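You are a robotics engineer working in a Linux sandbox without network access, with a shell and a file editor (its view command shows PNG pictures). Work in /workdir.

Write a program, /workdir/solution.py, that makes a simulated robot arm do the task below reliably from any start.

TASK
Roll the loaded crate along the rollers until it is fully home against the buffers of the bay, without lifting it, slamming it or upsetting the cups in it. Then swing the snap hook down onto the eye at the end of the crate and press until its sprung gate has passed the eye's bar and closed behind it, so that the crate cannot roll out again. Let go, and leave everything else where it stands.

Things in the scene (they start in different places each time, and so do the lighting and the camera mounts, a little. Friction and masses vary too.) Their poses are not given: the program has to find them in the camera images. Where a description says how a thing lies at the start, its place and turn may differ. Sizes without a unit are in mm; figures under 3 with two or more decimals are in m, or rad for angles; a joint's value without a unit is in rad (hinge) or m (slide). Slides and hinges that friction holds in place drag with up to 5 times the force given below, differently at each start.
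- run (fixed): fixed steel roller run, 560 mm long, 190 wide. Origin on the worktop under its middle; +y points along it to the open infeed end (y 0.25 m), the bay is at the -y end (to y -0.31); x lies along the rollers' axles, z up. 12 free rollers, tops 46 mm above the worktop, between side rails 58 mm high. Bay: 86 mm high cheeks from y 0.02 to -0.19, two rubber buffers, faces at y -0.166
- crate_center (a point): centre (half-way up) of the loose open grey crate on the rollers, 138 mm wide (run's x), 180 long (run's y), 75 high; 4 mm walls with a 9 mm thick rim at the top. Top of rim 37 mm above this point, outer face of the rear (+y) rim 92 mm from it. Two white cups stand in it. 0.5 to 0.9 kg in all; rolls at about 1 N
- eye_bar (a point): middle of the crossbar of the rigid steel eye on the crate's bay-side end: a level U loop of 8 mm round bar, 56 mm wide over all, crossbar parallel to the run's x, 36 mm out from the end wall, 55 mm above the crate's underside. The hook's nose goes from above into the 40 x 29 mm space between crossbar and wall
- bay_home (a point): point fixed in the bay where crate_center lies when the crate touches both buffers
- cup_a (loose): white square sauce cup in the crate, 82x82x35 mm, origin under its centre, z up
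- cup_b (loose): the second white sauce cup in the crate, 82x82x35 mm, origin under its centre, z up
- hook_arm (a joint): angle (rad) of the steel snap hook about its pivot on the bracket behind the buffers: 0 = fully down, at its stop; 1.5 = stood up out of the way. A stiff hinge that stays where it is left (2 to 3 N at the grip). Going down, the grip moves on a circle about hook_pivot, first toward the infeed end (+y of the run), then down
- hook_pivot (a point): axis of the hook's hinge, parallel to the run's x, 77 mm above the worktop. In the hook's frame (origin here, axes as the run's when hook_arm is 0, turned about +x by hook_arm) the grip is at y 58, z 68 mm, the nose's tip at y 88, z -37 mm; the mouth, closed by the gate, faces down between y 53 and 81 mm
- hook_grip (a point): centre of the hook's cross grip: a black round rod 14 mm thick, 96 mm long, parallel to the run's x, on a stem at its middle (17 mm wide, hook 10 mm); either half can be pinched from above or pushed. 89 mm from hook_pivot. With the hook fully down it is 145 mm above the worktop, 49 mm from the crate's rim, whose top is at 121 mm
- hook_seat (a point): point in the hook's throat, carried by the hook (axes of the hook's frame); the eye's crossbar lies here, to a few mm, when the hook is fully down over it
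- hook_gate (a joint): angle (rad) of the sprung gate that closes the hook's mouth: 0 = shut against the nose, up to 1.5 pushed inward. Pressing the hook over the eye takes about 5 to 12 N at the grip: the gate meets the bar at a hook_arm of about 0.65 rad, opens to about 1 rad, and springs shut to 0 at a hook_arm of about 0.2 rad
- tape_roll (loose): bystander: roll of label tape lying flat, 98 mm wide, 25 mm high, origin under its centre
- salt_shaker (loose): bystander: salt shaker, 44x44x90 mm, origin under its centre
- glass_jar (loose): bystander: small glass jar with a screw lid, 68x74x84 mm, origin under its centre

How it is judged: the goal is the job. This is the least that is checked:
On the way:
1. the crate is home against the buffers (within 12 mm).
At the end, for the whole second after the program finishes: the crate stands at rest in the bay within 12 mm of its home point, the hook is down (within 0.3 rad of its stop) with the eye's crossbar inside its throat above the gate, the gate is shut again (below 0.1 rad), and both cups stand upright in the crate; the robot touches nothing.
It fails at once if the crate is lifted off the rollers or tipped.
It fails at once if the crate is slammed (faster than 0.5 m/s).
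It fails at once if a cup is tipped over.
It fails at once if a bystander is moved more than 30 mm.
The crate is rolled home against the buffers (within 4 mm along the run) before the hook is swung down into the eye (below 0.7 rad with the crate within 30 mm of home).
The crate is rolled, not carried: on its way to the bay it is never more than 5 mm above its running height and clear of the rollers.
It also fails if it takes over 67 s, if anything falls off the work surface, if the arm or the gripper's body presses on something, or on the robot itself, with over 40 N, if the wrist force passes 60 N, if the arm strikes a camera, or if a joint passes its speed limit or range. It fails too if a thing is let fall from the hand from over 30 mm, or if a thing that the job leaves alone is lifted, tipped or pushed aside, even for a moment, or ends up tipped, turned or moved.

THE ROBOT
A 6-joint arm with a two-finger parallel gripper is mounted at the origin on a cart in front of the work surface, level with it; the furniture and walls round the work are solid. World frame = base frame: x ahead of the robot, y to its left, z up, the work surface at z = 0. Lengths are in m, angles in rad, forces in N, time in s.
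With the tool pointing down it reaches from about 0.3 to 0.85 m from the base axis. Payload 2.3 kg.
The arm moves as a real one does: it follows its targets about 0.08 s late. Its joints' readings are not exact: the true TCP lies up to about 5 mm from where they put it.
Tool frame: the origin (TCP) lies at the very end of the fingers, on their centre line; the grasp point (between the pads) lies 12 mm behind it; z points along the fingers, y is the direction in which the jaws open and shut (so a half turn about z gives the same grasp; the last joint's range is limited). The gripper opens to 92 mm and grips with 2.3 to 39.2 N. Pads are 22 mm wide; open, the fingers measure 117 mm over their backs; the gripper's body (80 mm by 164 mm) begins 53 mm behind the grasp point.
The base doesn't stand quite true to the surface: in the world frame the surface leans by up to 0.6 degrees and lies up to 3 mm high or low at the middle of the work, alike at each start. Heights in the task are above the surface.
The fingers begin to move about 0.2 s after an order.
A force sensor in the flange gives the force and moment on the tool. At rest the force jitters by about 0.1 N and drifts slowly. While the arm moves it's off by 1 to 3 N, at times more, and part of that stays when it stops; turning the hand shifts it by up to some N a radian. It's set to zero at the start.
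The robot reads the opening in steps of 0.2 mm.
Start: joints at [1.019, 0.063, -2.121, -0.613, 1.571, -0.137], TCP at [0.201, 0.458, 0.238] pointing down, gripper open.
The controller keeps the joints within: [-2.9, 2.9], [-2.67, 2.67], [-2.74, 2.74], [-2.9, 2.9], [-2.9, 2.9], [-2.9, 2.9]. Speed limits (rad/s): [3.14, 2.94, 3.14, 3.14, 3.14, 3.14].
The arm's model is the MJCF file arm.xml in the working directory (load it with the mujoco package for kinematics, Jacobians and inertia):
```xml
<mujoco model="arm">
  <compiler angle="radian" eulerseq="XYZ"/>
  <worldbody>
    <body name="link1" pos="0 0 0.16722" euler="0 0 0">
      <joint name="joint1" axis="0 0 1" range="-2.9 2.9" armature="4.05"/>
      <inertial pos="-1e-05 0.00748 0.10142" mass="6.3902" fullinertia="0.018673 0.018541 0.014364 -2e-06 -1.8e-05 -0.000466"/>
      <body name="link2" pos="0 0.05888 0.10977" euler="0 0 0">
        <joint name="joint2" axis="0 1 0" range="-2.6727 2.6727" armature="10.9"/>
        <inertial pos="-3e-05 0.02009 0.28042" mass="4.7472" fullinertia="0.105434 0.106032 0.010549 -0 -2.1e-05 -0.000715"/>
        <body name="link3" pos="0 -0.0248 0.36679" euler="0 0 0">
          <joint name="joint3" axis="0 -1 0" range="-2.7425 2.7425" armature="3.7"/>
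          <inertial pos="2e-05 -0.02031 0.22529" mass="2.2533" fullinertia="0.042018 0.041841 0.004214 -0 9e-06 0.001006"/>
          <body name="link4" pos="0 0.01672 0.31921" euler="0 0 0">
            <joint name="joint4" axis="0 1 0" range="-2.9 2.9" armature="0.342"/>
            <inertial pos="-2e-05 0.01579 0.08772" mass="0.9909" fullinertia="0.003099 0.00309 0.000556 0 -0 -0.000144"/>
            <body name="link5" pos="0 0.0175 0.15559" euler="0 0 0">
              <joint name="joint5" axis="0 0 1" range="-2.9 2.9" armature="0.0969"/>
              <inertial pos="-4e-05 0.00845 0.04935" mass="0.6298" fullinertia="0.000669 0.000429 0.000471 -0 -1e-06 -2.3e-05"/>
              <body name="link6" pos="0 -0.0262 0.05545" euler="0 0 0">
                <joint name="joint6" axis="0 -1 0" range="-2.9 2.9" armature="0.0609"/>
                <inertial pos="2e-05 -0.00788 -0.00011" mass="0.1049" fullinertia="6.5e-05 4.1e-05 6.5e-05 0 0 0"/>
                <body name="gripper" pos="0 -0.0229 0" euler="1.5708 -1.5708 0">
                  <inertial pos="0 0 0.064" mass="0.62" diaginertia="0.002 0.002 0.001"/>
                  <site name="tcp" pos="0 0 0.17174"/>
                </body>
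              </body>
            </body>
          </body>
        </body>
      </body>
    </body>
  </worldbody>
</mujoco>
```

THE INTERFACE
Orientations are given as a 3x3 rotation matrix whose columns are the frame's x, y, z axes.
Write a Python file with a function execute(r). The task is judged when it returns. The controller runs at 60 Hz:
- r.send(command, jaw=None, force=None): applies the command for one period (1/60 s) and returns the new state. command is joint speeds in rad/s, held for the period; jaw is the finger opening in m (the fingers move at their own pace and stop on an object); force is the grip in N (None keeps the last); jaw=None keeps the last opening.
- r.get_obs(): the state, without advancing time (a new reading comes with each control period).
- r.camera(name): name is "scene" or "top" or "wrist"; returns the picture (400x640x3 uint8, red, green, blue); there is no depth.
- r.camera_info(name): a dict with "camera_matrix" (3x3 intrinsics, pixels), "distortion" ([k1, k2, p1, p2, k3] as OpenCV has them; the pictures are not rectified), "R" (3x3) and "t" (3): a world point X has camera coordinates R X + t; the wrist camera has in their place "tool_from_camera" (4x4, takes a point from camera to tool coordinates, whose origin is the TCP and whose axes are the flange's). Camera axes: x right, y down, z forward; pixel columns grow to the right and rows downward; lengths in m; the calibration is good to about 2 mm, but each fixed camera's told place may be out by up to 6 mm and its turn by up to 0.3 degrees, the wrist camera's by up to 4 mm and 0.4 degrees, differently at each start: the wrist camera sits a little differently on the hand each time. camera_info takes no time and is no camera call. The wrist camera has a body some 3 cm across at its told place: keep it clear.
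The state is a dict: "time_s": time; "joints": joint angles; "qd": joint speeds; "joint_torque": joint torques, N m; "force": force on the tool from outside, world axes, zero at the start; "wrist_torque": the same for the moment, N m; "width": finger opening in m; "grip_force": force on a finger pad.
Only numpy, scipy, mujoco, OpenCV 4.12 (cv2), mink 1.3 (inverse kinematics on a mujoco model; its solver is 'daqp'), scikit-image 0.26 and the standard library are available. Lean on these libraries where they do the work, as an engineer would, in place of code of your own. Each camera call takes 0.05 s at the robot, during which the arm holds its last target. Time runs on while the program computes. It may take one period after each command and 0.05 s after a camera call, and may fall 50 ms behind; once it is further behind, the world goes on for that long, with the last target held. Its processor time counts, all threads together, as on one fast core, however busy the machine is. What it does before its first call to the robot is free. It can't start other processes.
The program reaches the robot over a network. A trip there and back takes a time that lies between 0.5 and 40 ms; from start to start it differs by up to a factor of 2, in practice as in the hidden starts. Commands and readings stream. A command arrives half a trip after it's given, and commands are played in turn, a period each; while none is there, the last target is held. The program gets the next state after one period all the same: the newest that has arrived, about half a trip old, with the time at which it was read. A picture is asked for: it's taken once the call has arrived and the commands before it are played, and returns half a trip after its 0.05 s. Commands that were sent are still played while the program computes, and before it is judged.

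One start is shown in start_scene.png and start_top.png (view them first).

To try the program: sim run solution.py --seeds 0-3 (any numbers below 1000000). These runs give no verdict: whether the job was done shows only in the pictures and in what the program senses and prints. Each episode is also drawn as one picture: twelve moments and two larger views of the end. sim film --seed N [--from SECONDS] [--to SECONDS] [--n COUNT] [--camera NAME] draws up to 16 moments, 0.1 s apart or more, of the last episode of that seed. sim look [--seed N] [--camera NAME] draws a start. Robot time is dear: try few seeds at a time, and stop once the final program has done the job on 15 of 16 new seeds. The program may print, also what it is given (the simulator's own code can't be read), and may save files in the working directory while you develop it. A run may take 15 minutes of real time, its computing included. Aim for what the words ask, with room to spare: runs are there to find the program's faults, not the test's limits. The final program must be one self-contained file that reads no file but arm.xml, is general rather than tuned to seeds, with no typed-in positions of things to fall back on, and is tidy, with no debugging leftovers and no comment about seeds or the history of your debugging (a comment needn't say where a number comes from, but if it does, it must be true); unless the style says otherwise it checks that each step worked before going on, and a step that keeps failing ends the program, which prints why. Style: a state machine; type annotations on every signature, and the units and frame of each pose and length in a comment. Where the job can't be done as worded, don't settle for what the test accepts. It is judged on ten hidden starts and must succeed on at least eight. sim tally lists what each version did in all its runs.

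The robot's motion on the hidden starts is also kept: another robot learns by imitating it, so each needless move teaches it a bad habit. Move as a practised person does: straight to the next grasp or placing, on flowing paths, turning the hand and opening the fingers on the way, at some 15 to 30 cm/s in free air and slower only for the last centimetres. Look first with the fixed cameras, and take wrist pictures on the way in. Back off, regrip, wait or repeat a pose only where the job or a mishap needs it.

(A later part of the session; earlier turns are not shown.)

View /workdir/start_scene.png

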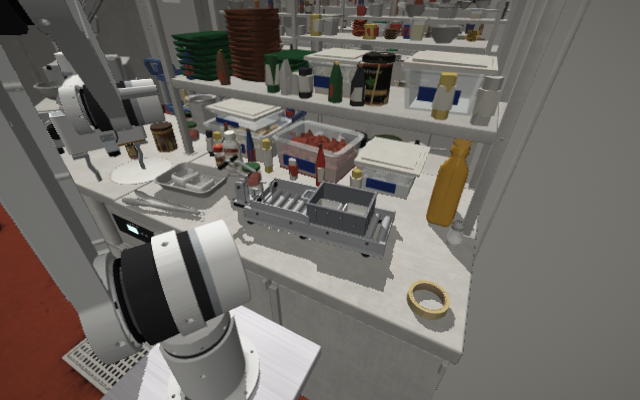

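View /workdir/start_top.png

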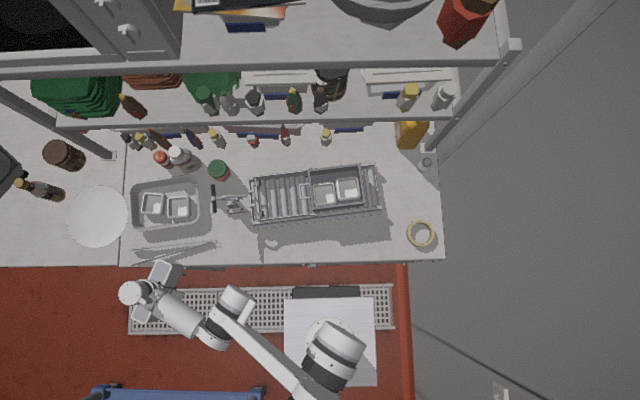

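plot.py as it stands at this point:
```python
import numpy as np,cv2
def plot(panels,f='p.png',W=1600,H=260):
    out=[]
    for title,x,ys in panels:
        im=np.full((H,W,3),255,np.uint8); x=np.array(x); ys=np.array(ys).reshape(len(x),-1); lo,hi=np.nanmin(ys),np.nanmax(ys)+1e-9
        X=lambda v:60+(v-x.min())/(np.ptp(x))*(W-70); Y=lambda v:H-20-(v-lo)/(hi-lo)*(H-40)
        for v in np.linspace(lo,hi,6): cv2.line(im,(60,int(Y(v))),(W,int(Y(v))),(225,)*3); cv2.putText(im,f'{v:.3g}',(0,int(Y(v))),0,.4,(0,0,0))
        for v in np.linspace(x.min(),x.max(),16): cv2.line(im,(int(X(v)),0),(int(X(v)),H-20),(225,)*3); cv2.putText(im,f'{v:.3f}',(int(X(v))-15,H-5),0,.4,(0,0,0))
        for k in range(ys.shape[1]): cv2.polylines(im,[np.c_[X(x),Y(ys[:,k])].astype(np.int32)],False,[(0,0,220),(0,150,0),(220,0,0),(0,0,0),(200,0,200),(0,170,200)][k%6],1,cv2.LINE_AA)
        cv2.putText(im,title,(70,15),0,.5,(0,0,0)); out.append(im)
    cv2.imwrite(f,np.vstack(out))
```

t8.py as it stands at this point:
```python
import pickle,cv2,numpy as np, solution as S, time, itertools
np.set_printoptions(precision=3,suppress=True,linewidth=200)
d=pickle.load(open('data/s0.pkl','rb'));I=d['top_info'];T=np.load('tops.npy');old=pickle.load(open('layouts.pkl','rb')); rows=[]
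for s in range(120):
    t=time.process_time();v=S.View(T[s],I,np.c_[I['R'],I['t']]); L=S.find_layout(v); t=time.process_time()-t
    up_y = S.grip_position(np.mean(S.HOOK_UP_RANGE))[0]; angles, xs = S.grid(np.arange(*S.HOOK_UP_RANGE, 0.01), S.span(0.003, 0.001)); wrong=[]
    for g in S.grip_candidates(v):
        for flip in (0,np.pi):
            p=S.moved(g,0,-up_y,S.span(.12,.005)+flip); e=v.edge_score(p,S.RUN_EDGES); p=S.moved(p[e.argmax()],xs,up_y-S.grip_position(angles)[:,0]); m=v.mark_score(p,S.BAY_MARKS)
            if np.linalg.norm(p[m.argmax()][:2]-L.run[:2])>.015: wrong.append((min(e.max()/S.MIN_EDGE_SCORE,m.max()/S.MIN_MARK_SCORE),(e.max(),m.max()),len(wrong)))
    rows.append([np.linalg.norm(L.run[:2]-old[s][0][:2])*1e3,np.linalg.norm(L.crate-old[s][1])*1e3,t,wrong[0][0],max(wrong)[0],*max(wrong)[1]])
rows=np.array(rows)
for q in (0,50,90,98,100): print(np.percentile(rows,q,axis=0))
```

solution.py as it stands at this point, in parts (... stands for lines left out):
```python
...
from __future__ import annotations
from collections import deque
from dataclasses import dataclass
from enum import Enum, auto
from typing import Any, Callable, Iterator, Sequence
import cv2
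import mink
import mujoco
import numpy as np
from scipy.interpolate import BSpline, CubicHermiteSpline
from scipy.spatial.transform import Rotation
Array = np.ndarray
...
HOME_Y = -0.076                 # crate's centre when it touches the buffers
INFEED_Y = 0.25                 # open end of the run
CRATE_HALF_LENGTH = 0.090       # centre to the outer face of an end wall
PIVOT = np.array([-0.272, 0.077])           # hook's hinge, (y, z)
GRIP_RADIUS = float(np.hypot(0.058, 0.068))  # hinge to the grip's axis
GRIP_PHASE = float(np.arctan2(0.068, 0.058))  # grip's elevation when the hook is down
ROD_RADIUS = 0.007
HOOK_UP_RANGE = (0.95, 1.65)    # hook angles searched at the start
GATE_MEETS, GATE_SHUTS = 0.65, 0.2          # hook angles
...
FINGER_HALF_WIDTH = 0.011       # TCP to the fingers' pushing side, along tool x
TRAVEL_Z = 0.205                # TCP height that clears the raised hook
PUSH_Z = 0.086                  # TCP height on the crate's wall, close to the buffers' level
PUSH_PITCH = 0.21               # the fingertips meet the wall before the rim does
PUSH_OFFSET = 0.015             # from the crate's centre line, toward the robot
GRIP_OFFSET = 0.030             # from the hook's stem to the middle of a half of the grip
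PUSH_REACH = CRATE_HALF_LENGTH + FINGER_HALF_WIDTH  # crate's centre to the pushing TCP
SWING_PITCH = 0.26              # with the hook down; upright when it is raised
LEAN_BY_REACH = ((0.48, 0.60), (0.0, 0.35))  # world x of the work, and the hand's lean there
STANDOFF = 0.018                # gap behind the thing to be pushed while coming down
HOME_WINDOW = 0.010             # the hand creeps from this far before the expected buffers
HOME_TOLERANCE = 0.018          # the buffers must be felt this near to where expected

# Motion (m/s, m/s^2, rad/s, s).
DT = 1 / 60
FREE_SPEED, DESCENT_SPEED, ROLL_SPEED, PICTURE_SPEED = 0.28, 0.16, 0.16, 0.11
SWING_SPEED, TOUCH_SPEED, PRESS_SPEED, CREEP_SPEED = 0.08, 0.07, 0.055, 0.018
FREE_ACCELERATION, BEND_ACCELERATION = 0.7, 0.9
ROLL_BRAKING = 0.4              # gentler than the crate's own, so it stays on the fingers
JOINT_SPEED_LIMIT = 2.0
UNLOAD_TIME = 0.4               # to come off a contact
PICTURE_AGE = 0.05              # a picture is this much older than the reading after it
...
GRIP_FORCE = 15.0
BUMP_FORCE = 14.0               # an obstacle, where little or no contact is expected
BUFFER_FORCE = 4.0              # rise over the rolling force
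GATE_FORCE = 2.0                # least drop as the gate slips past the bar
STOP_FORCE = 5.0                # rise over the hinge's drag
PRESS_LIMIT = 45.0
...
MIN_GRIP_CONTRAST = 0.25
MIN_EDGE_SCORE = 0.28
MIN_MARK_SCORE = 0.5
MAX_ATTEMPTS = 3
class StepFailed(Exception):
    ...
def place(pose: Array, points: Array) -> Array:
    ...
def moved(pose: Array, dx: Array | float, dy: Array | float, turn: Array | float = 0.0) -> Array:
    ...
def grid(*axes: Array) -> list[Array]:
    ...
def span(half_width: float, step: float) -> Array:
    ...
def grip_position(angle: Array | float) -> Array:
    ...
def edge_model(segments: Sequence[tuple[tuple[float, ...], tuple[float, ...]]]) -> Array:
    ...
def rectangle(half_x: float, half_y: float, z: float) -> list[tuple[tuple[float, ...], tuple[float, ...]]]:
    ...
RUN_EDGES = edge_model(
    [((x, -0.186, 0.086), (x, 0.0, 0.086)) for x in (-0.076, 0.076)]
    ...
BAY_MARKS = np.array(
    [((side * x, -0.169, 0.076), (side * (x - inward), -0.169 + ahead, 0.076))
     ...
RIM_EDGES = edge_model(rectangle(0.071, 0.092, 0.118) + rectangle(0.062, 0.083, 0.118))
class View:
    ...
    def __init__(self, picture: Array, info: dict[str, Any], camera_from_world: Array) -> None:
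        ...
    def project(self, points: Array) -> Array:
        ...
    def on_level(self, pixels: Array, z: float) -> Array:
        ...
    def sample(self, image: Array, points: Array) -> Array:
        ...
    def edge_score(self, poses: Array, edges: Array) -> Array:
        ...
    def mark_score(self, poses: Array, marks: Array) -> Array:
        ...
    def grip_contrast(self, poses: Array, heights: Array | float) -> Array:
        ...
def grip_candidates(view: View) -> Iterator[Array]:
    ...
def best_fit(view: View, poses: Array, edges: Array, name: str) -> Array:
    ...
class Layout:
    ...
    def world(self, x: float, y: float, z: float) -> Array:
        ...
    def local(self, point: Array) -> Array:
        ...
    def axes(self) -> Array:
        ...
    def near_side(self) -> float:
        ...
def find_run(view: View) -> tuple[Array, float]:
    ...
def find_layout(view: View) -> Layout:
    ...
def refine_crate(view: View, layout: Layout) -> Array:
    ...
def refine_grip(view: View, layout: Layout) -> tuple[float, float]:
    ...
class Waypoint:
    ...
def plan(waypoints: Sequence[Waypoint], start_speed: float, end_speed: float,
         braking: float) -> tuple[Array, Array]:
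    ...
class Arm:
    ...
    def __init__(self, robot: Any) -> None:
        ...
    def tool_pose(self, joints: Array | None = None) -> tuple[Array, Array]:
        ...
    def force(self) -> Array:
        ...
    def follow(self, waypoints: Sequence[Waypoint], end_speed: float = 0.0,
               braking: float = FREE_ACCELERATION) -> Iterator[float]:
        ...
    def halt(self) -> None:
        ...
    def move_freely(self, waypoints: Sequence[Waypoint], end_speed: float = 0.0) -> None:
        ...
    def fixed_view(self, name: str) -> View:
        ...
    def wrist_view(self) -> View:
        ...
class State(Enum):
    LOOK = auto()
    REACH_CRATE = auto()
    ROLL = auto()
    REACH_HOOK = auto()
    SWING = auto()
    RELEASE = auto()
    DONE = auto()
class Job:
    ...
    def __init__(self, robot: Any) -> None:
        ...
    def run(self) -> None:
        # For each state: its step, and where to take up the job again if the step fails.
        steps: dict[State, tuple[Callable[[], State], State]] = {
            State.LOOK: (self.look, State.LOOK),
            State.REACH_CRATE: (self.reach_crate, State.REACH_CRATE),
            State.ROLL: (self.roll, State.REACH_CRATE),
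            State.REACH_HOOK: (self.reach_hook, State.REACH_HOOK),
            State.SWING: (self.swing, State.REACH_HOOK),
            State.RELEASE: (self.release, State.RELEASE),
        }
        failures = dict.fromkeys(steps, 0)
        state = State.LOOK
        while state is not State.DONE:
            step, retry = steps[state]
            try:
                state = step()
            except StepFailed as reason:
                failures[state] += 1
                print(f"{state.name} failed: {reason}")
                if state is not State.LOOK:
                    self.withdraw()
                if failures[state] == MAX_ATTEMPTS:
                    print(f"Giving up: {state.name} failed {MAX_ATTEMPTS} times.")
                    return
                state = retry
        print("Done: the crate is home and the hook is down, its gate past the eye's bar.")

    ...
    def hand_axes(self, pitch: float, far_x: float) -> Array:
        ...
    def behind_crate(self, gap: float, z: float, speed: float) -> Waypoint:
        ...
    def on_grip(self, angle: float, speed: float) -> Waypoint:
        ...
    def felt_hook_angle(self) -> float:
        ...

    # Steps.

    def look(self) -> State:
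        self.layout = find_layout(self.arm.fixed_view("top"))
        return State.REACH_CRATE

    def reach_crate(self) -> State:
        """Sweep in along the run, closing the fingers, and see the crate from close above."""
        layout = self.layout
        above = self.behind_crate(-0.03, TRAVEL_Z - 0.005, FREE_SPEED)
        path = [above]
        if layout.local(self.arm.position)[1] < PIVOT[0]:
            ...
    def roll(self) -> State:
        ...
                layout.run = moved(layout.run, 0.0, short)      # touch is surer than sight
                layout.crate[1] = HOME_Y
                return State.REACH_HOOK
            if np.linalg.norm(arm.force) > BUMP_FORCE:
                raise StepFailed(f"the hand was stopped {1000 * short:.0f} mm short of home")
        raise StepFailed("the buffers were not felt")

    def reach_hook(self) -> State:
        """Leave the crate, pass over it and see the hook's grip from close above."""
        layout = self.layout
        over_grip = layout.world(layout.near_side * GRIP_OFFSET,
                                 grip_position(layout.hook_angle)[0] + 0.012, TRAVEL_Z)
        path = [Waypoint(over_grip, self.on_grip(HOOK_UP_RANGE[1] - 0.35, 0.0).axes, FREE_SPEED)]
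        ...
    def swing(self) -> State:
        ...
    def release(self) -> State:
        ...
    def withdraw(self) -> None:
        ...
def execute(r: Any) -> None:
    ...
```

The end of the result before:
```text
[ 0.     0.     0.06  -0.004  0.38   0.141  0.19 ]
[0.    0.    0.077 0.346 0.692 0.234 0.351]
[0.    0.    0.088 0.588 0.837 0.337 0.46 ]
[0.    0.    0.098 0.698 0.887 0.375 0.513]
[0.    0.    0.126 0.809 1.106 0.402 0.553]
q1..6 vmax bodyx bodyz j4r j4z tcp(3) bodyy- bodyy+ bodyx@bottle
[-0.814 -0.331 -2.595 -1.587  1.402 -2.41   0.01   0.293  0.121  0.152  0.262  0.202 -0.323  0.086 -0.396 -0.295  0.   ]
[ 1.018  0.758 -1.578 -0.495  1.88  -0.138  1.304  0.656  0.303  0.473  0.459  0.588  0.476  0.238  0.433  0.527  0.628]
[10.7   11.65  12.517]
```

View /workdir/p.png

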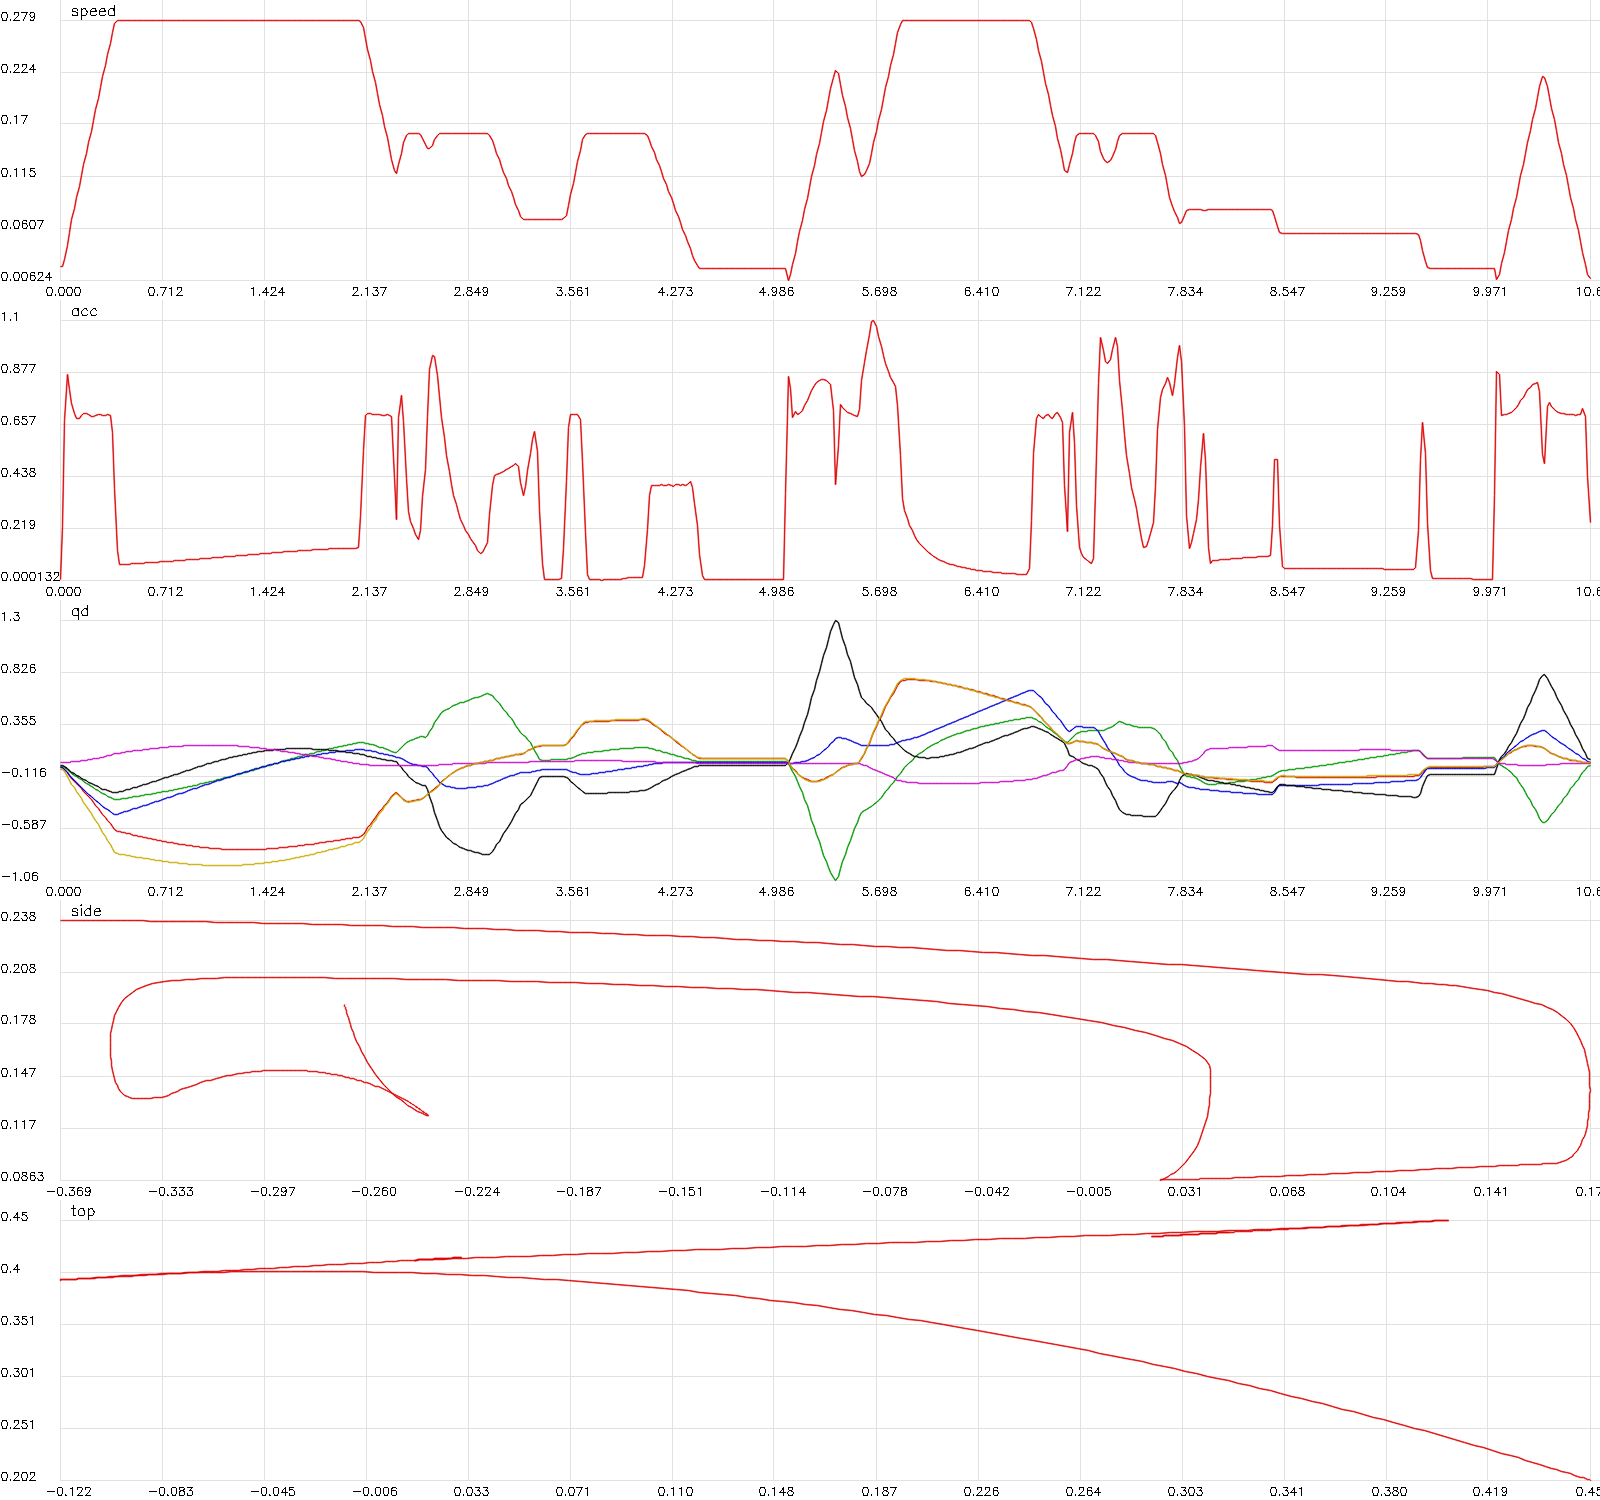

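```bash
cd /workdir; sed -i 's/^LEAN_BY_REACH = ((0.48, 0.60), (0.0, 0.35))/LEAN_BY_REACH = ((0.50, 0.62), (0.0, 0.35))/' solution.py
cat > timing.py <<'E'
import sys,types,numpy as np
S=types.ModuleType('S');sys.modules['S']=S;exec(open('solution.py').read(),S.__dict__)
def execute(r):
    J=S.Job(r);J.look();a=J.arm;L=J.layout
    w=J.behind_crate(-.03,.2,.28); a.move_freely([S.Waypoint(L.world(.03,-.13,.235),w.axes,.28),w],.28)
    b=a.state;im=r.camera('wrist');c=r.get_obs();info=r.camera_info('wrist');print(b['time_s'],c['time_s'])
    for i in range(20): a.state=r.send(np.zeros(6))
    print('rest',S.refine_crate(a.wrist_view(),L),'top',L.crate)
    sp=S.CubicHermiteSpline(*([b[k],c[k]] for k in ('time_s','joints','qd')))
    for age in (0,.017,.033,.05):
        T=np.eye(4);T[:3,3],T[:3,:3]=a.tool_pose(sp(c['time_s']-age));print(age,S.refine_crate(S.View(im,info,np.linalg.inv(T@info['tool_from_camera'])[:3]),L))
E
sim run timing.py --seeds 1-2
```

```text
seed 1: ran (4.62 s, 0.05 s of it while the program computed)
  peaks (forces smoothed over 0.04 s; joint_speed as a share of its limit): {'wrist_N': 1.74, 'joint_speed': 0.32}
  printed:
    2.8333 2.8833
    rest [-0.01101     0.10899995] top [0.004 0.09 ]
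    0 [-0.011  0.099]
    0.017 [-0.011  0.108]
    0.033 [-0.0099802  0.1025202]
    0.05 [-0.0099802  0.1070202]
seed 2: ran (4.7 s, 0.05 s of it while the program computed)
  peaks (forces smoothed over 0.04 s; joint_speed as a share of its limit): {'wrist_N': 1.74, 'joint_speed': 0.26}
  printed:
    2.9167 2.9667
    rest [-0.0004798  0.1310198] top [0.008 0.118]
    0 [-0.001  0.136]
    0.017 [-0.001   0.1315]
    0.033 [-0.00048995  0.13700995]
    0.05 [-0.0004998  0.13152  ]
seed 1 drawn, picture: /workdir/pics/film_5_1.png
seed 2 drawn, picture: /workdir/pics/film_5_2.png
2 run
```

```bash
cd /workdir; mkdir -p runs; cat > wrap.py <<'E'
import sys,types,os,pickle,numpy as np
S=types.ModuleType('S');sys.modules['S']=S;exec(open('solution.py').read(),S.__dict__)
class Rec:
    def __init__(s,r): s.r=r;s.log=[];s.pics=[];s.J=None;s.tag=''
    def get_obs(s): return s.r.get_obs()
    def camera_info(s,n): return s.r.camera_info(n)
    def send(s,v,jaw=None,force=None):
        o=s.r.send(v,jaw=jaw,force=force);s.log.append(dict(o,cmd=s.J.arm.position,tag=s.tag,run=s.J.layout.run.copy(),hook=s.J.layout.hook_angle));return o
    def camera(s,n):
        b=s.r.get_obs();im=s.r.camera(n);L=getattr(s.J,'layout',None)
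        s.pics.append(dict(cam=n,im=im,info=s.r.camera_info(n),b=b,a=s.r.get_obs(),L=L and (L.run.copy(),L.crate.copy(),L.hook_angle),tag=s.tag));return im
def execute(r):
    R=Rec(r);J=R.J=S.Job(R);ev=[]
    for n in ('look','reach_crate','roll','reach_hook','swing','release','withdraw'):
        def f(g=getattr(J,n),n=n):
            R.tag=n;x=g();L=J.layout;ev.append((n,J.arm.state['time_s'],L.run.copy(),L.crate.copy(),L.hook_angle));return x
        setattr(J,n,f)
    J.run()
    R.tag='end'
    for i in range(12): R.send(np.zeros(6))
    for c in ('top','scene','wrist'): R.camera(c)
    for a,b in zip(ev,ev[1:]):
        if b[0] in('reach_crate','roll','reach_hook','swing'): print(b[0],round(b[1],2),'shift',(S.Layout(a[2],0,0).local(b[2]*[1,1,0])[:2]*1e3).round(1),'hook',round(b[4],2),end=' | ')
    print('gate peak',round(J.gate_peak,1))
    pickle.dump(dict(log=R.log,pics=R.pics,ev=ev),open(f"runs/r{len(os.listdir('runs'))}.pkl",'wb'))
E
sim run wrap.py --seeds 1-3
cat > an.py <<'E'
import pickle,numpy as np,cv2,mujoco,solution as S
np.set_printoptions(precision=1,suppress=True,linewidth=200)
m=mujoco.MjModel.from_xml_path('arm.xml');D=mujoco.MjData(m)
def fk(q): D.qpos[:]=q;mujoco.mj_kinematics(m,D);T=np.eye(4);T[:3,3]=D.site_xpos[0];T[:3,:3]=D.site_xmat[0].reshape(3,3);return T
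def load(i): return pickle.load(open(f'runs/r{i}.pkl','rb'))
def view(p,age=None):
    I=p['info']
    if p['cam']!='wrist': return S.View(p['im'],I,np.c_[I['R'],I['t']])
    sp=S.CubicHermiteSpline(*([p['b'][k],p['a'][k]] for k in ('time_s','joints','qd')))
    return S.View(p['im'],I,np.linalg.inv(fk(sp(max(p['b']['time_s'],p['a']['time_s']-(S.PICTURE_AGE if age is None else age))))@I['tool_from_camera'])[:3])
def und(p): return cv2.undistort(p['im'][...,::-1].copy(),p['info']['camera_matrix'],p['info']['distortion'])
def dots(im,v,P,col):
    for q in v.project(P): cv2.circle(im,tuple(q.round().astype(int).tolist()),1,col,-1)
def series(d):
    L=S.Layout(d['ev'][0][2],0,0);g=lambda k:np.array([l[k] for l in d['log']])
    return g('time_s'),g('force')@L.axes,np.array([L.local(fk(q)[:3,3]) for q in g('joints')]),g('tag')
E
cat > t9.py <<'E'
from an import *; from plot import plot; import sys
rows=[];P=[]
for i in map(int,sys.argv[1:]):
    d=load(i);t,F,p,tag=series(d);P.append((f'F {i}',t,F))
    a,b=[x for x in d['pics'] if x['cam']=='wrist'][:2]
    L=S.Layout(*a['L']);v=view(a);im=und(a);c=S.refine_crate(v,L);dots(im,v,S.place(S.moved(L.run,*c),S.RIM_EDGES[0]),(0,255,0))
    L2=S.Layout(*b['L']);v=view(b);im2=und(b);x,h=S.refine_grip(v,L2);y,z=S.grip_position(h);dots(im2,v,S.place(L2.run,np.array([(x+k,y,z) for k in (-.048,0,.048)])),(0,255,0))
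    tp=d['pics'][0];v=view(tp);im3=und(tp);im3=cv2.resize(im3,None,fx=1,fy=1);q=v.project(L.world(0,0.05,.1)).astype(int);
    big=cv2.resize(im3[q[1]-50:q[1]+50,q[0]-80:q[0]+80],None,fx=4,fy=4,interpolation=cv2.INTER_CUBIC)
    for u in v.project(S.place(S.moved(L.run,*L.crate),S.RIM_EDGES[0])): cv2.circle(big,tuple(((u-q+[80.5,50.5])*4).astype(int).tolist()),1,(0,255,0),-1)
    rows.append(np.hstack([im,im2,big]))
    s=(tag=='roll')&(p[:,2]<.11); k=np.nonzero(s)[0][:45]; k=k[np.argmax(F[k,1])]; print(i,'top',L.crate*1e3,'wrist',c*1e3,'touch',round((p[k,1]-S.PUSH_REACH)*1e3,1),'home',round((p[tag=='roll'][-1,1]-S.PUSH_REACH-S.HOME_Y)*1e3,1))
cv2.imwrite('m.png',np.vstack(rows));plot(P)
E
python t9.py 0 1 2
```

View /workdir/m.png

View /workdir/p.png

```text
seed 1: ran (13.76 s, 0.07 s of it while the program computed)
  peaks (forces smoothed over 0.04 s; joint_speed as a share of its limit): {'wrist_N': 19.33, 'joint_speed': 0.32}
  printed:
    Done: the crate is home and the hook is down, its gate past the eye's bar.
    reach_crate 3.02 shift [-14.5  18. ] hook 1.1 | roll 6.63 shift [ 0.  -9.7] hook 1.1 | reach_hook 8.62 shift [12. -0.] hook 1.06 | swing 11.45 shift [0. 0.] hook 0.03 | gate peak 20.9
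seed 2: ran (14.7 s, 0.07 s of it while the program computed)
  peaks (forces smoothed over 0.04 s; joint_speed as a share of its limit): {'wrist_N': 15.1, 'joint_speed': 0.26}
  printed:
    Done: the crate is home and the hook is down, its gate past the eye's bar.
    reach_crate 3.11 shift [-8.5 13.5] hook 1.41 | roll 6.94 shift [  0. -11.] hook 1.41 | reach_hook 9.01 shift [ 7.5 -0. ] hook 1.4 | swing 12.39 shift [0. 0.] hook 0.03 | gate peak 15.1
seed 3: ran (13.22 s, 0.07 s of it while the program computed)
  peaks (forces smoothed over 0.04 s; joint_speed as a share of its limit): {'wrist_N': 14.06, 'joint_speed': 0.31}
  printed:
    Done: the crate is home and the hook is down, its gate past the eye's bar.
    reach_crate 2.77 shift [-12.  -1.] hook 1.18 | roll 5.95 shift [ 0.  -3.6] hook 1.18 | reach_hook 7.97 shift [ 9. -0.] hook 1.16 | swing 10.92 shift [0. 0.] hook 0.04 | gate peak 15.1
seed 1 drawn, picture: /workdir/pics/film_8_1.png
seed 2 drawn, picture: /workdir/pics/film_8_2.png
seed 3 drawn, picture: /workdir/pics/film_8_3.png
3 run
0 top [ 4. 90.] wrist [-10.5 108. ] touch 106.4 home 8.3
1 top [ 6. 94.] wrist [-6. 93.] touch 94.7 home -4.6
2 top [  8. 118.] wrist [ -0.5 131.5] touch 111.5 home 2.5
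```

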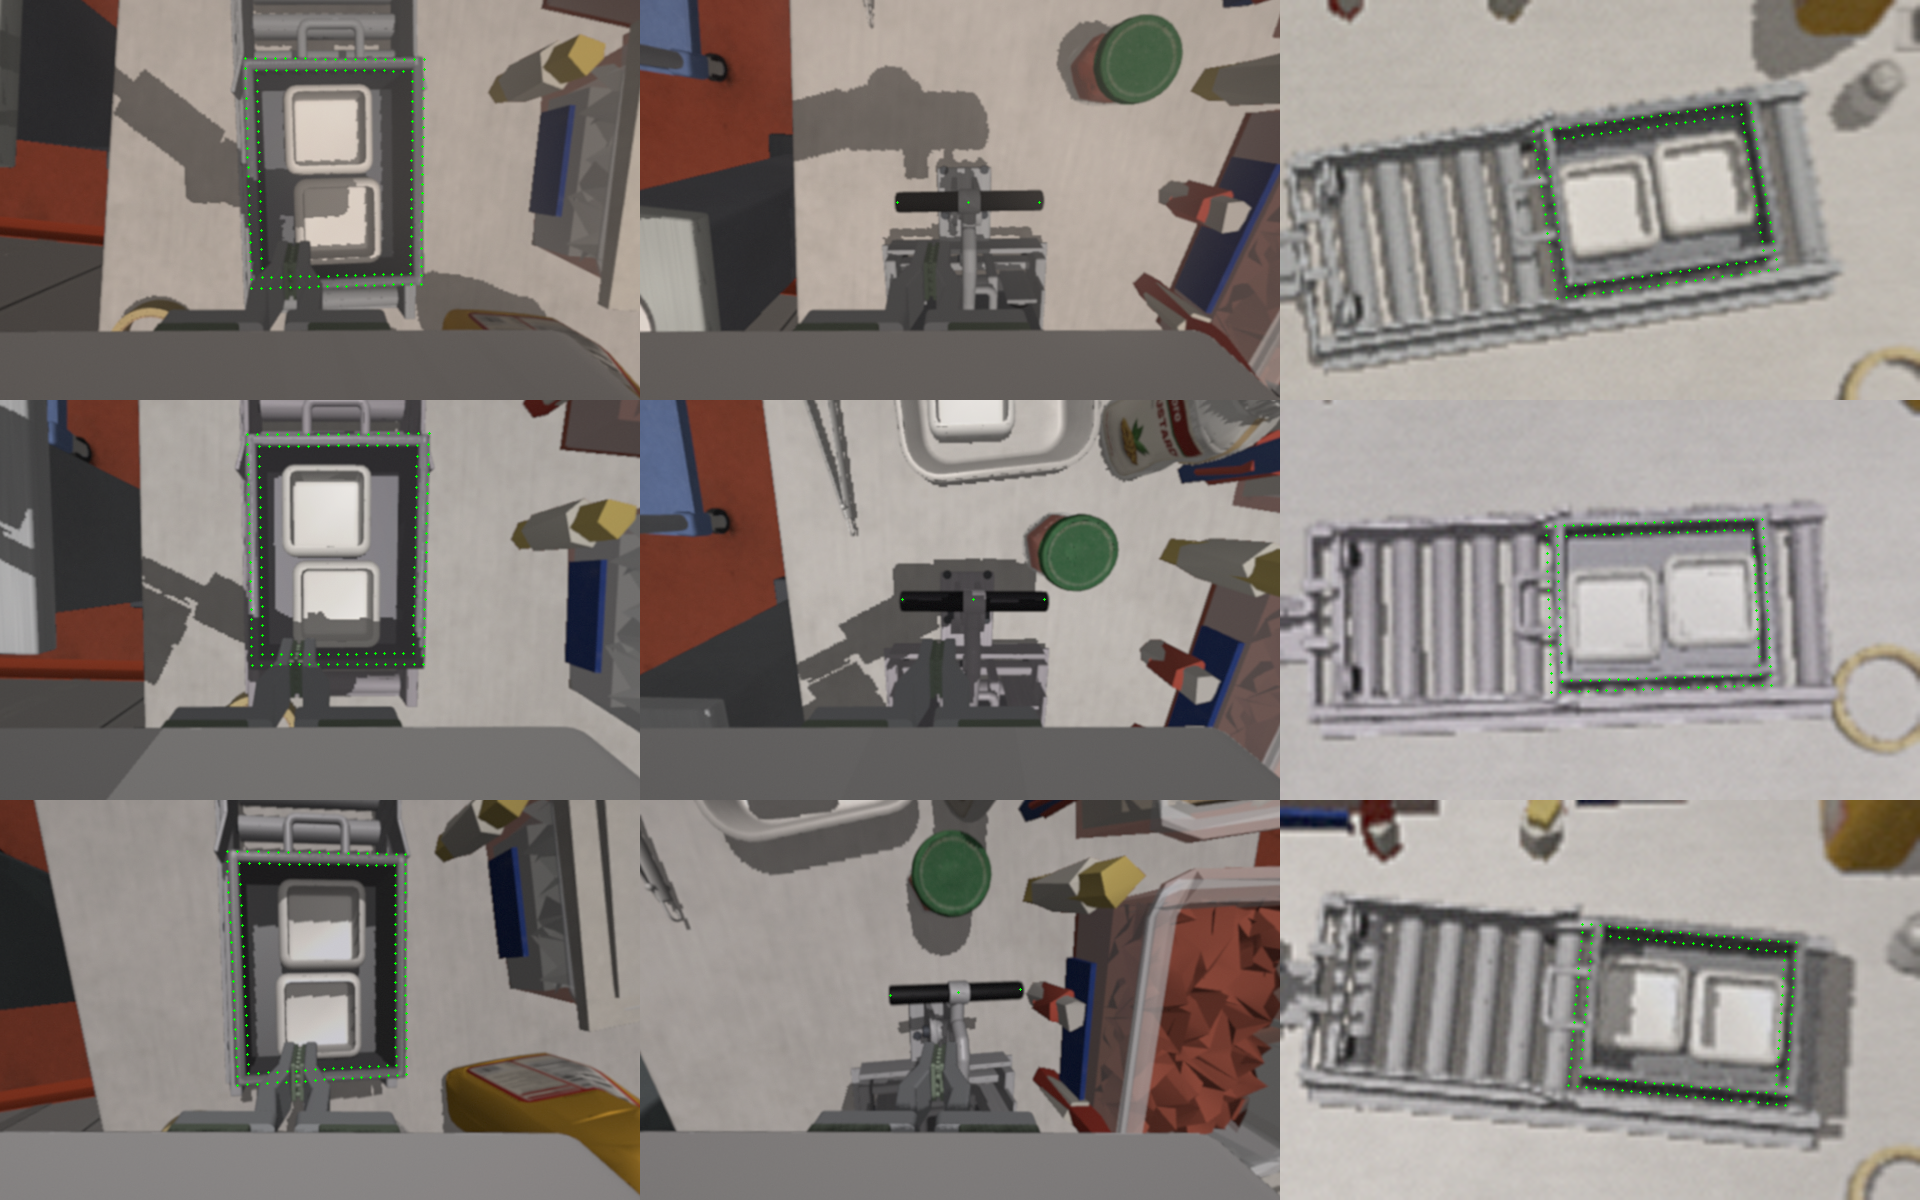

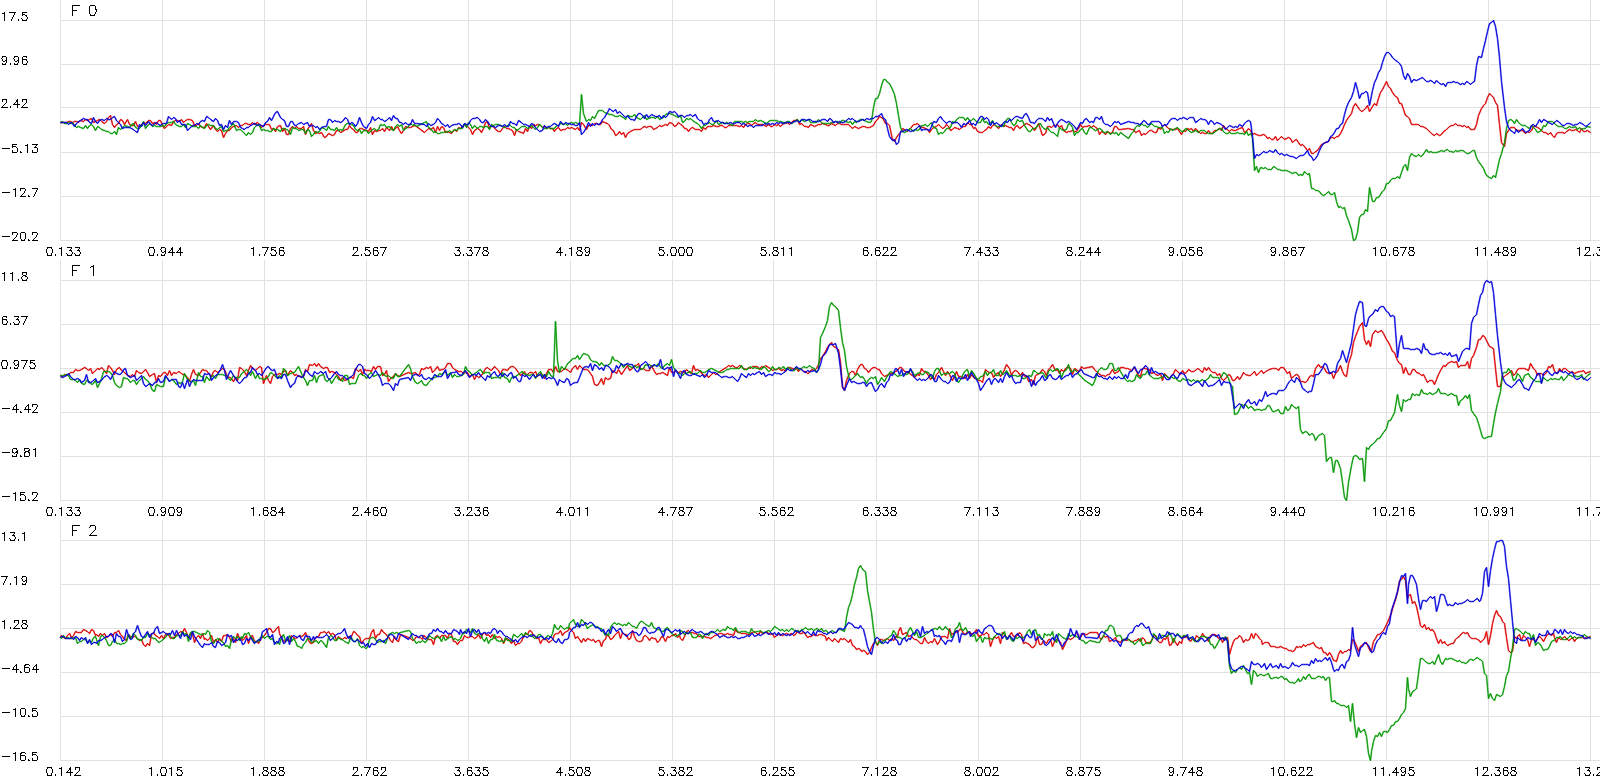

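```bash
cd /workdir; cat > t10.py <<'E'
from an import *
def ring(inset,z,nx=10,ny=14):
    hx,hy=.071-inset,.092-inset
    return np.array([(s*hx,y,z) for s in(-1,1) for y in np.linspace(-.075,.075,ny)]+[(x,s*hy,z) for s in(-1,1) for x in np.linspace(-.054,.054,nx)])
inner=np.stack([ring(.0125,.118),ring(.0055,.118)],1); wall=np.stack([ring(.004,.07),ring(.0045,.118)],1)
M=dict(inner=inner,wall=wall,both=np.vstack([inner,wall]))
d=pickle.load(open('data/s0.pkl','rb'));I=d['top_info'];T=np.load('tops.npy');old=pickle.load(open('layouts.pkl','rb'))
V=[S.View(t,I,np.c_[I['R'],I['t']]) for t in T]
g=S.grid(S.span(.01,.001),np.arange(-.076,.2,.001));res={}
for n,mk in M.items():
    o=[]
    for v,(run,c,h) in zip(V,old):
        s=v.mark_score(S.moved(run,*g),mk);k=s.argmax();o.append([g[0][k]*1e3,(g[1][k]-c[1])*1e3,s[k]*100,(s[k]-s[np.abs(g[1]-g[1][k])>.006].max())*100,g[1][k]*1e3])
    res[n]=np.array(o);print(n);print(np.percentile(o,[0,5,50,95,100],axis=0).T)
    for i in range(3):
        r=load(i);a=r['pics'][1];L=S.Layout(*a['L']);s=view(r['pics'][0]).mark_score(S.moved(L.run,*g),mk);k=s.argmax();print('  top',g[0][k]*1e3,round(g[1][k]*1e3),end=' wrist')
        for age in (0,.05):
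            s=view(a,age).mark_score(S.moved(L.run,*g),mk);k=s.argmax();print(' |',round(g[0][k]*1e3),round(g[1][k]*1e3),round(s[k],2),round(s[k]-s[np.abs(g[1]-g[1][k])>.006].max(),2),end='')
        print()
ims=[]
for s in list(np.argsort(res['both'][:,3])[:6])+list(np.argsort(res['both'][:,2])[:3])+[0,20,111]:
    v=V[s];pose=S.moved(old[s][0],res['both'][s,0]/1e3,res['both'][s,4]/1e3);q=v.project(np.r_[pose[:2],.1]).astype(int)
    big=cv2.resize(cv2.undistort(T[s],I['camera_matrix'],I['distortion'])[q[1]-32:q[1]+32,q[0]-45:q[0]+45,::-1],None,fx=5,fy=5,interpolation=cv2.INTER_CUBIC)
    for u in v.project(S.place(pose,ring(.0045,.118))): cv2.circle(big,tuple(((u-q+[45.5,32.5])*5).astype(int).tolist()),2,(0,255,0),-1)
    ims.append(big)
cv2.imwrite('m.png',np.vstack([np.hstack(ims[i:i+4]) for i in (0,4,8)]))
E
python t10.py
```

View /workdir/m.png

```text
inner
[[ -10.    -9.1   -3.     1.     2. ]
 [-169.   -82.     7.    15.1   83. ]
 [  33.7   40.4   55.7   72.    78.6]
 [   0.1    0.6    6.    17.2   22.5]
 [ -72.   -17.5  105.5  148.1  153. ]]
  top -7.0 98 wrist | -10 114 0.75 0.25 | -10 107 0.73 0.23
  top -5.0 -63 wrist | -6 102 0.78 0.14 | -5 95 0.77 0.14
  top 0.0 126 wrist | 0 139 0.9 0.22 | 0 132 0.9 0.19
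wall
[[-10.  -10.   -4.    1.    3. ]
 [-82.   -5.2   7.   12.   34. ]
 [ 31.7  54.8  72.5  90.9  96.1]
 [  0.1   1.2  10.   22.7  26.5]
 [-12.   62.  109.  147.1 164. ]]
  top -7.0 97 wrist | -10 115 0.77 0.16 | -10 108 0.76 0.19
  top -2.0 99 wrist | -6 102 0.78 0.08 | -5 95 0.75 0.05
  top -2.0 126 wrist | 0 138 0.9 0.24 | 0 132 0.9 0.21
both
[[-10.   -9.1  -3.    1.    3. ]
 [-13.   -6.1   7.   10.1  83. ]
 [ 31.   49.4  64.3  76.7  79. ]
 [  0.2   2.3  10.2  19.3  22.3]
 [ 56.   62.  109.  149.  165. ]]
  top -7.0 97 wrist | -10 115 0.76 0.22 | -10 108 0.74 0.26
  top -2.0 100 wrist | -6 102 0.78 0.19 | -5 95 0.76 0.15
  top 0.0 126 wrist | 0 139 0.9 0.21 | 0 132 0.9 0.2
```

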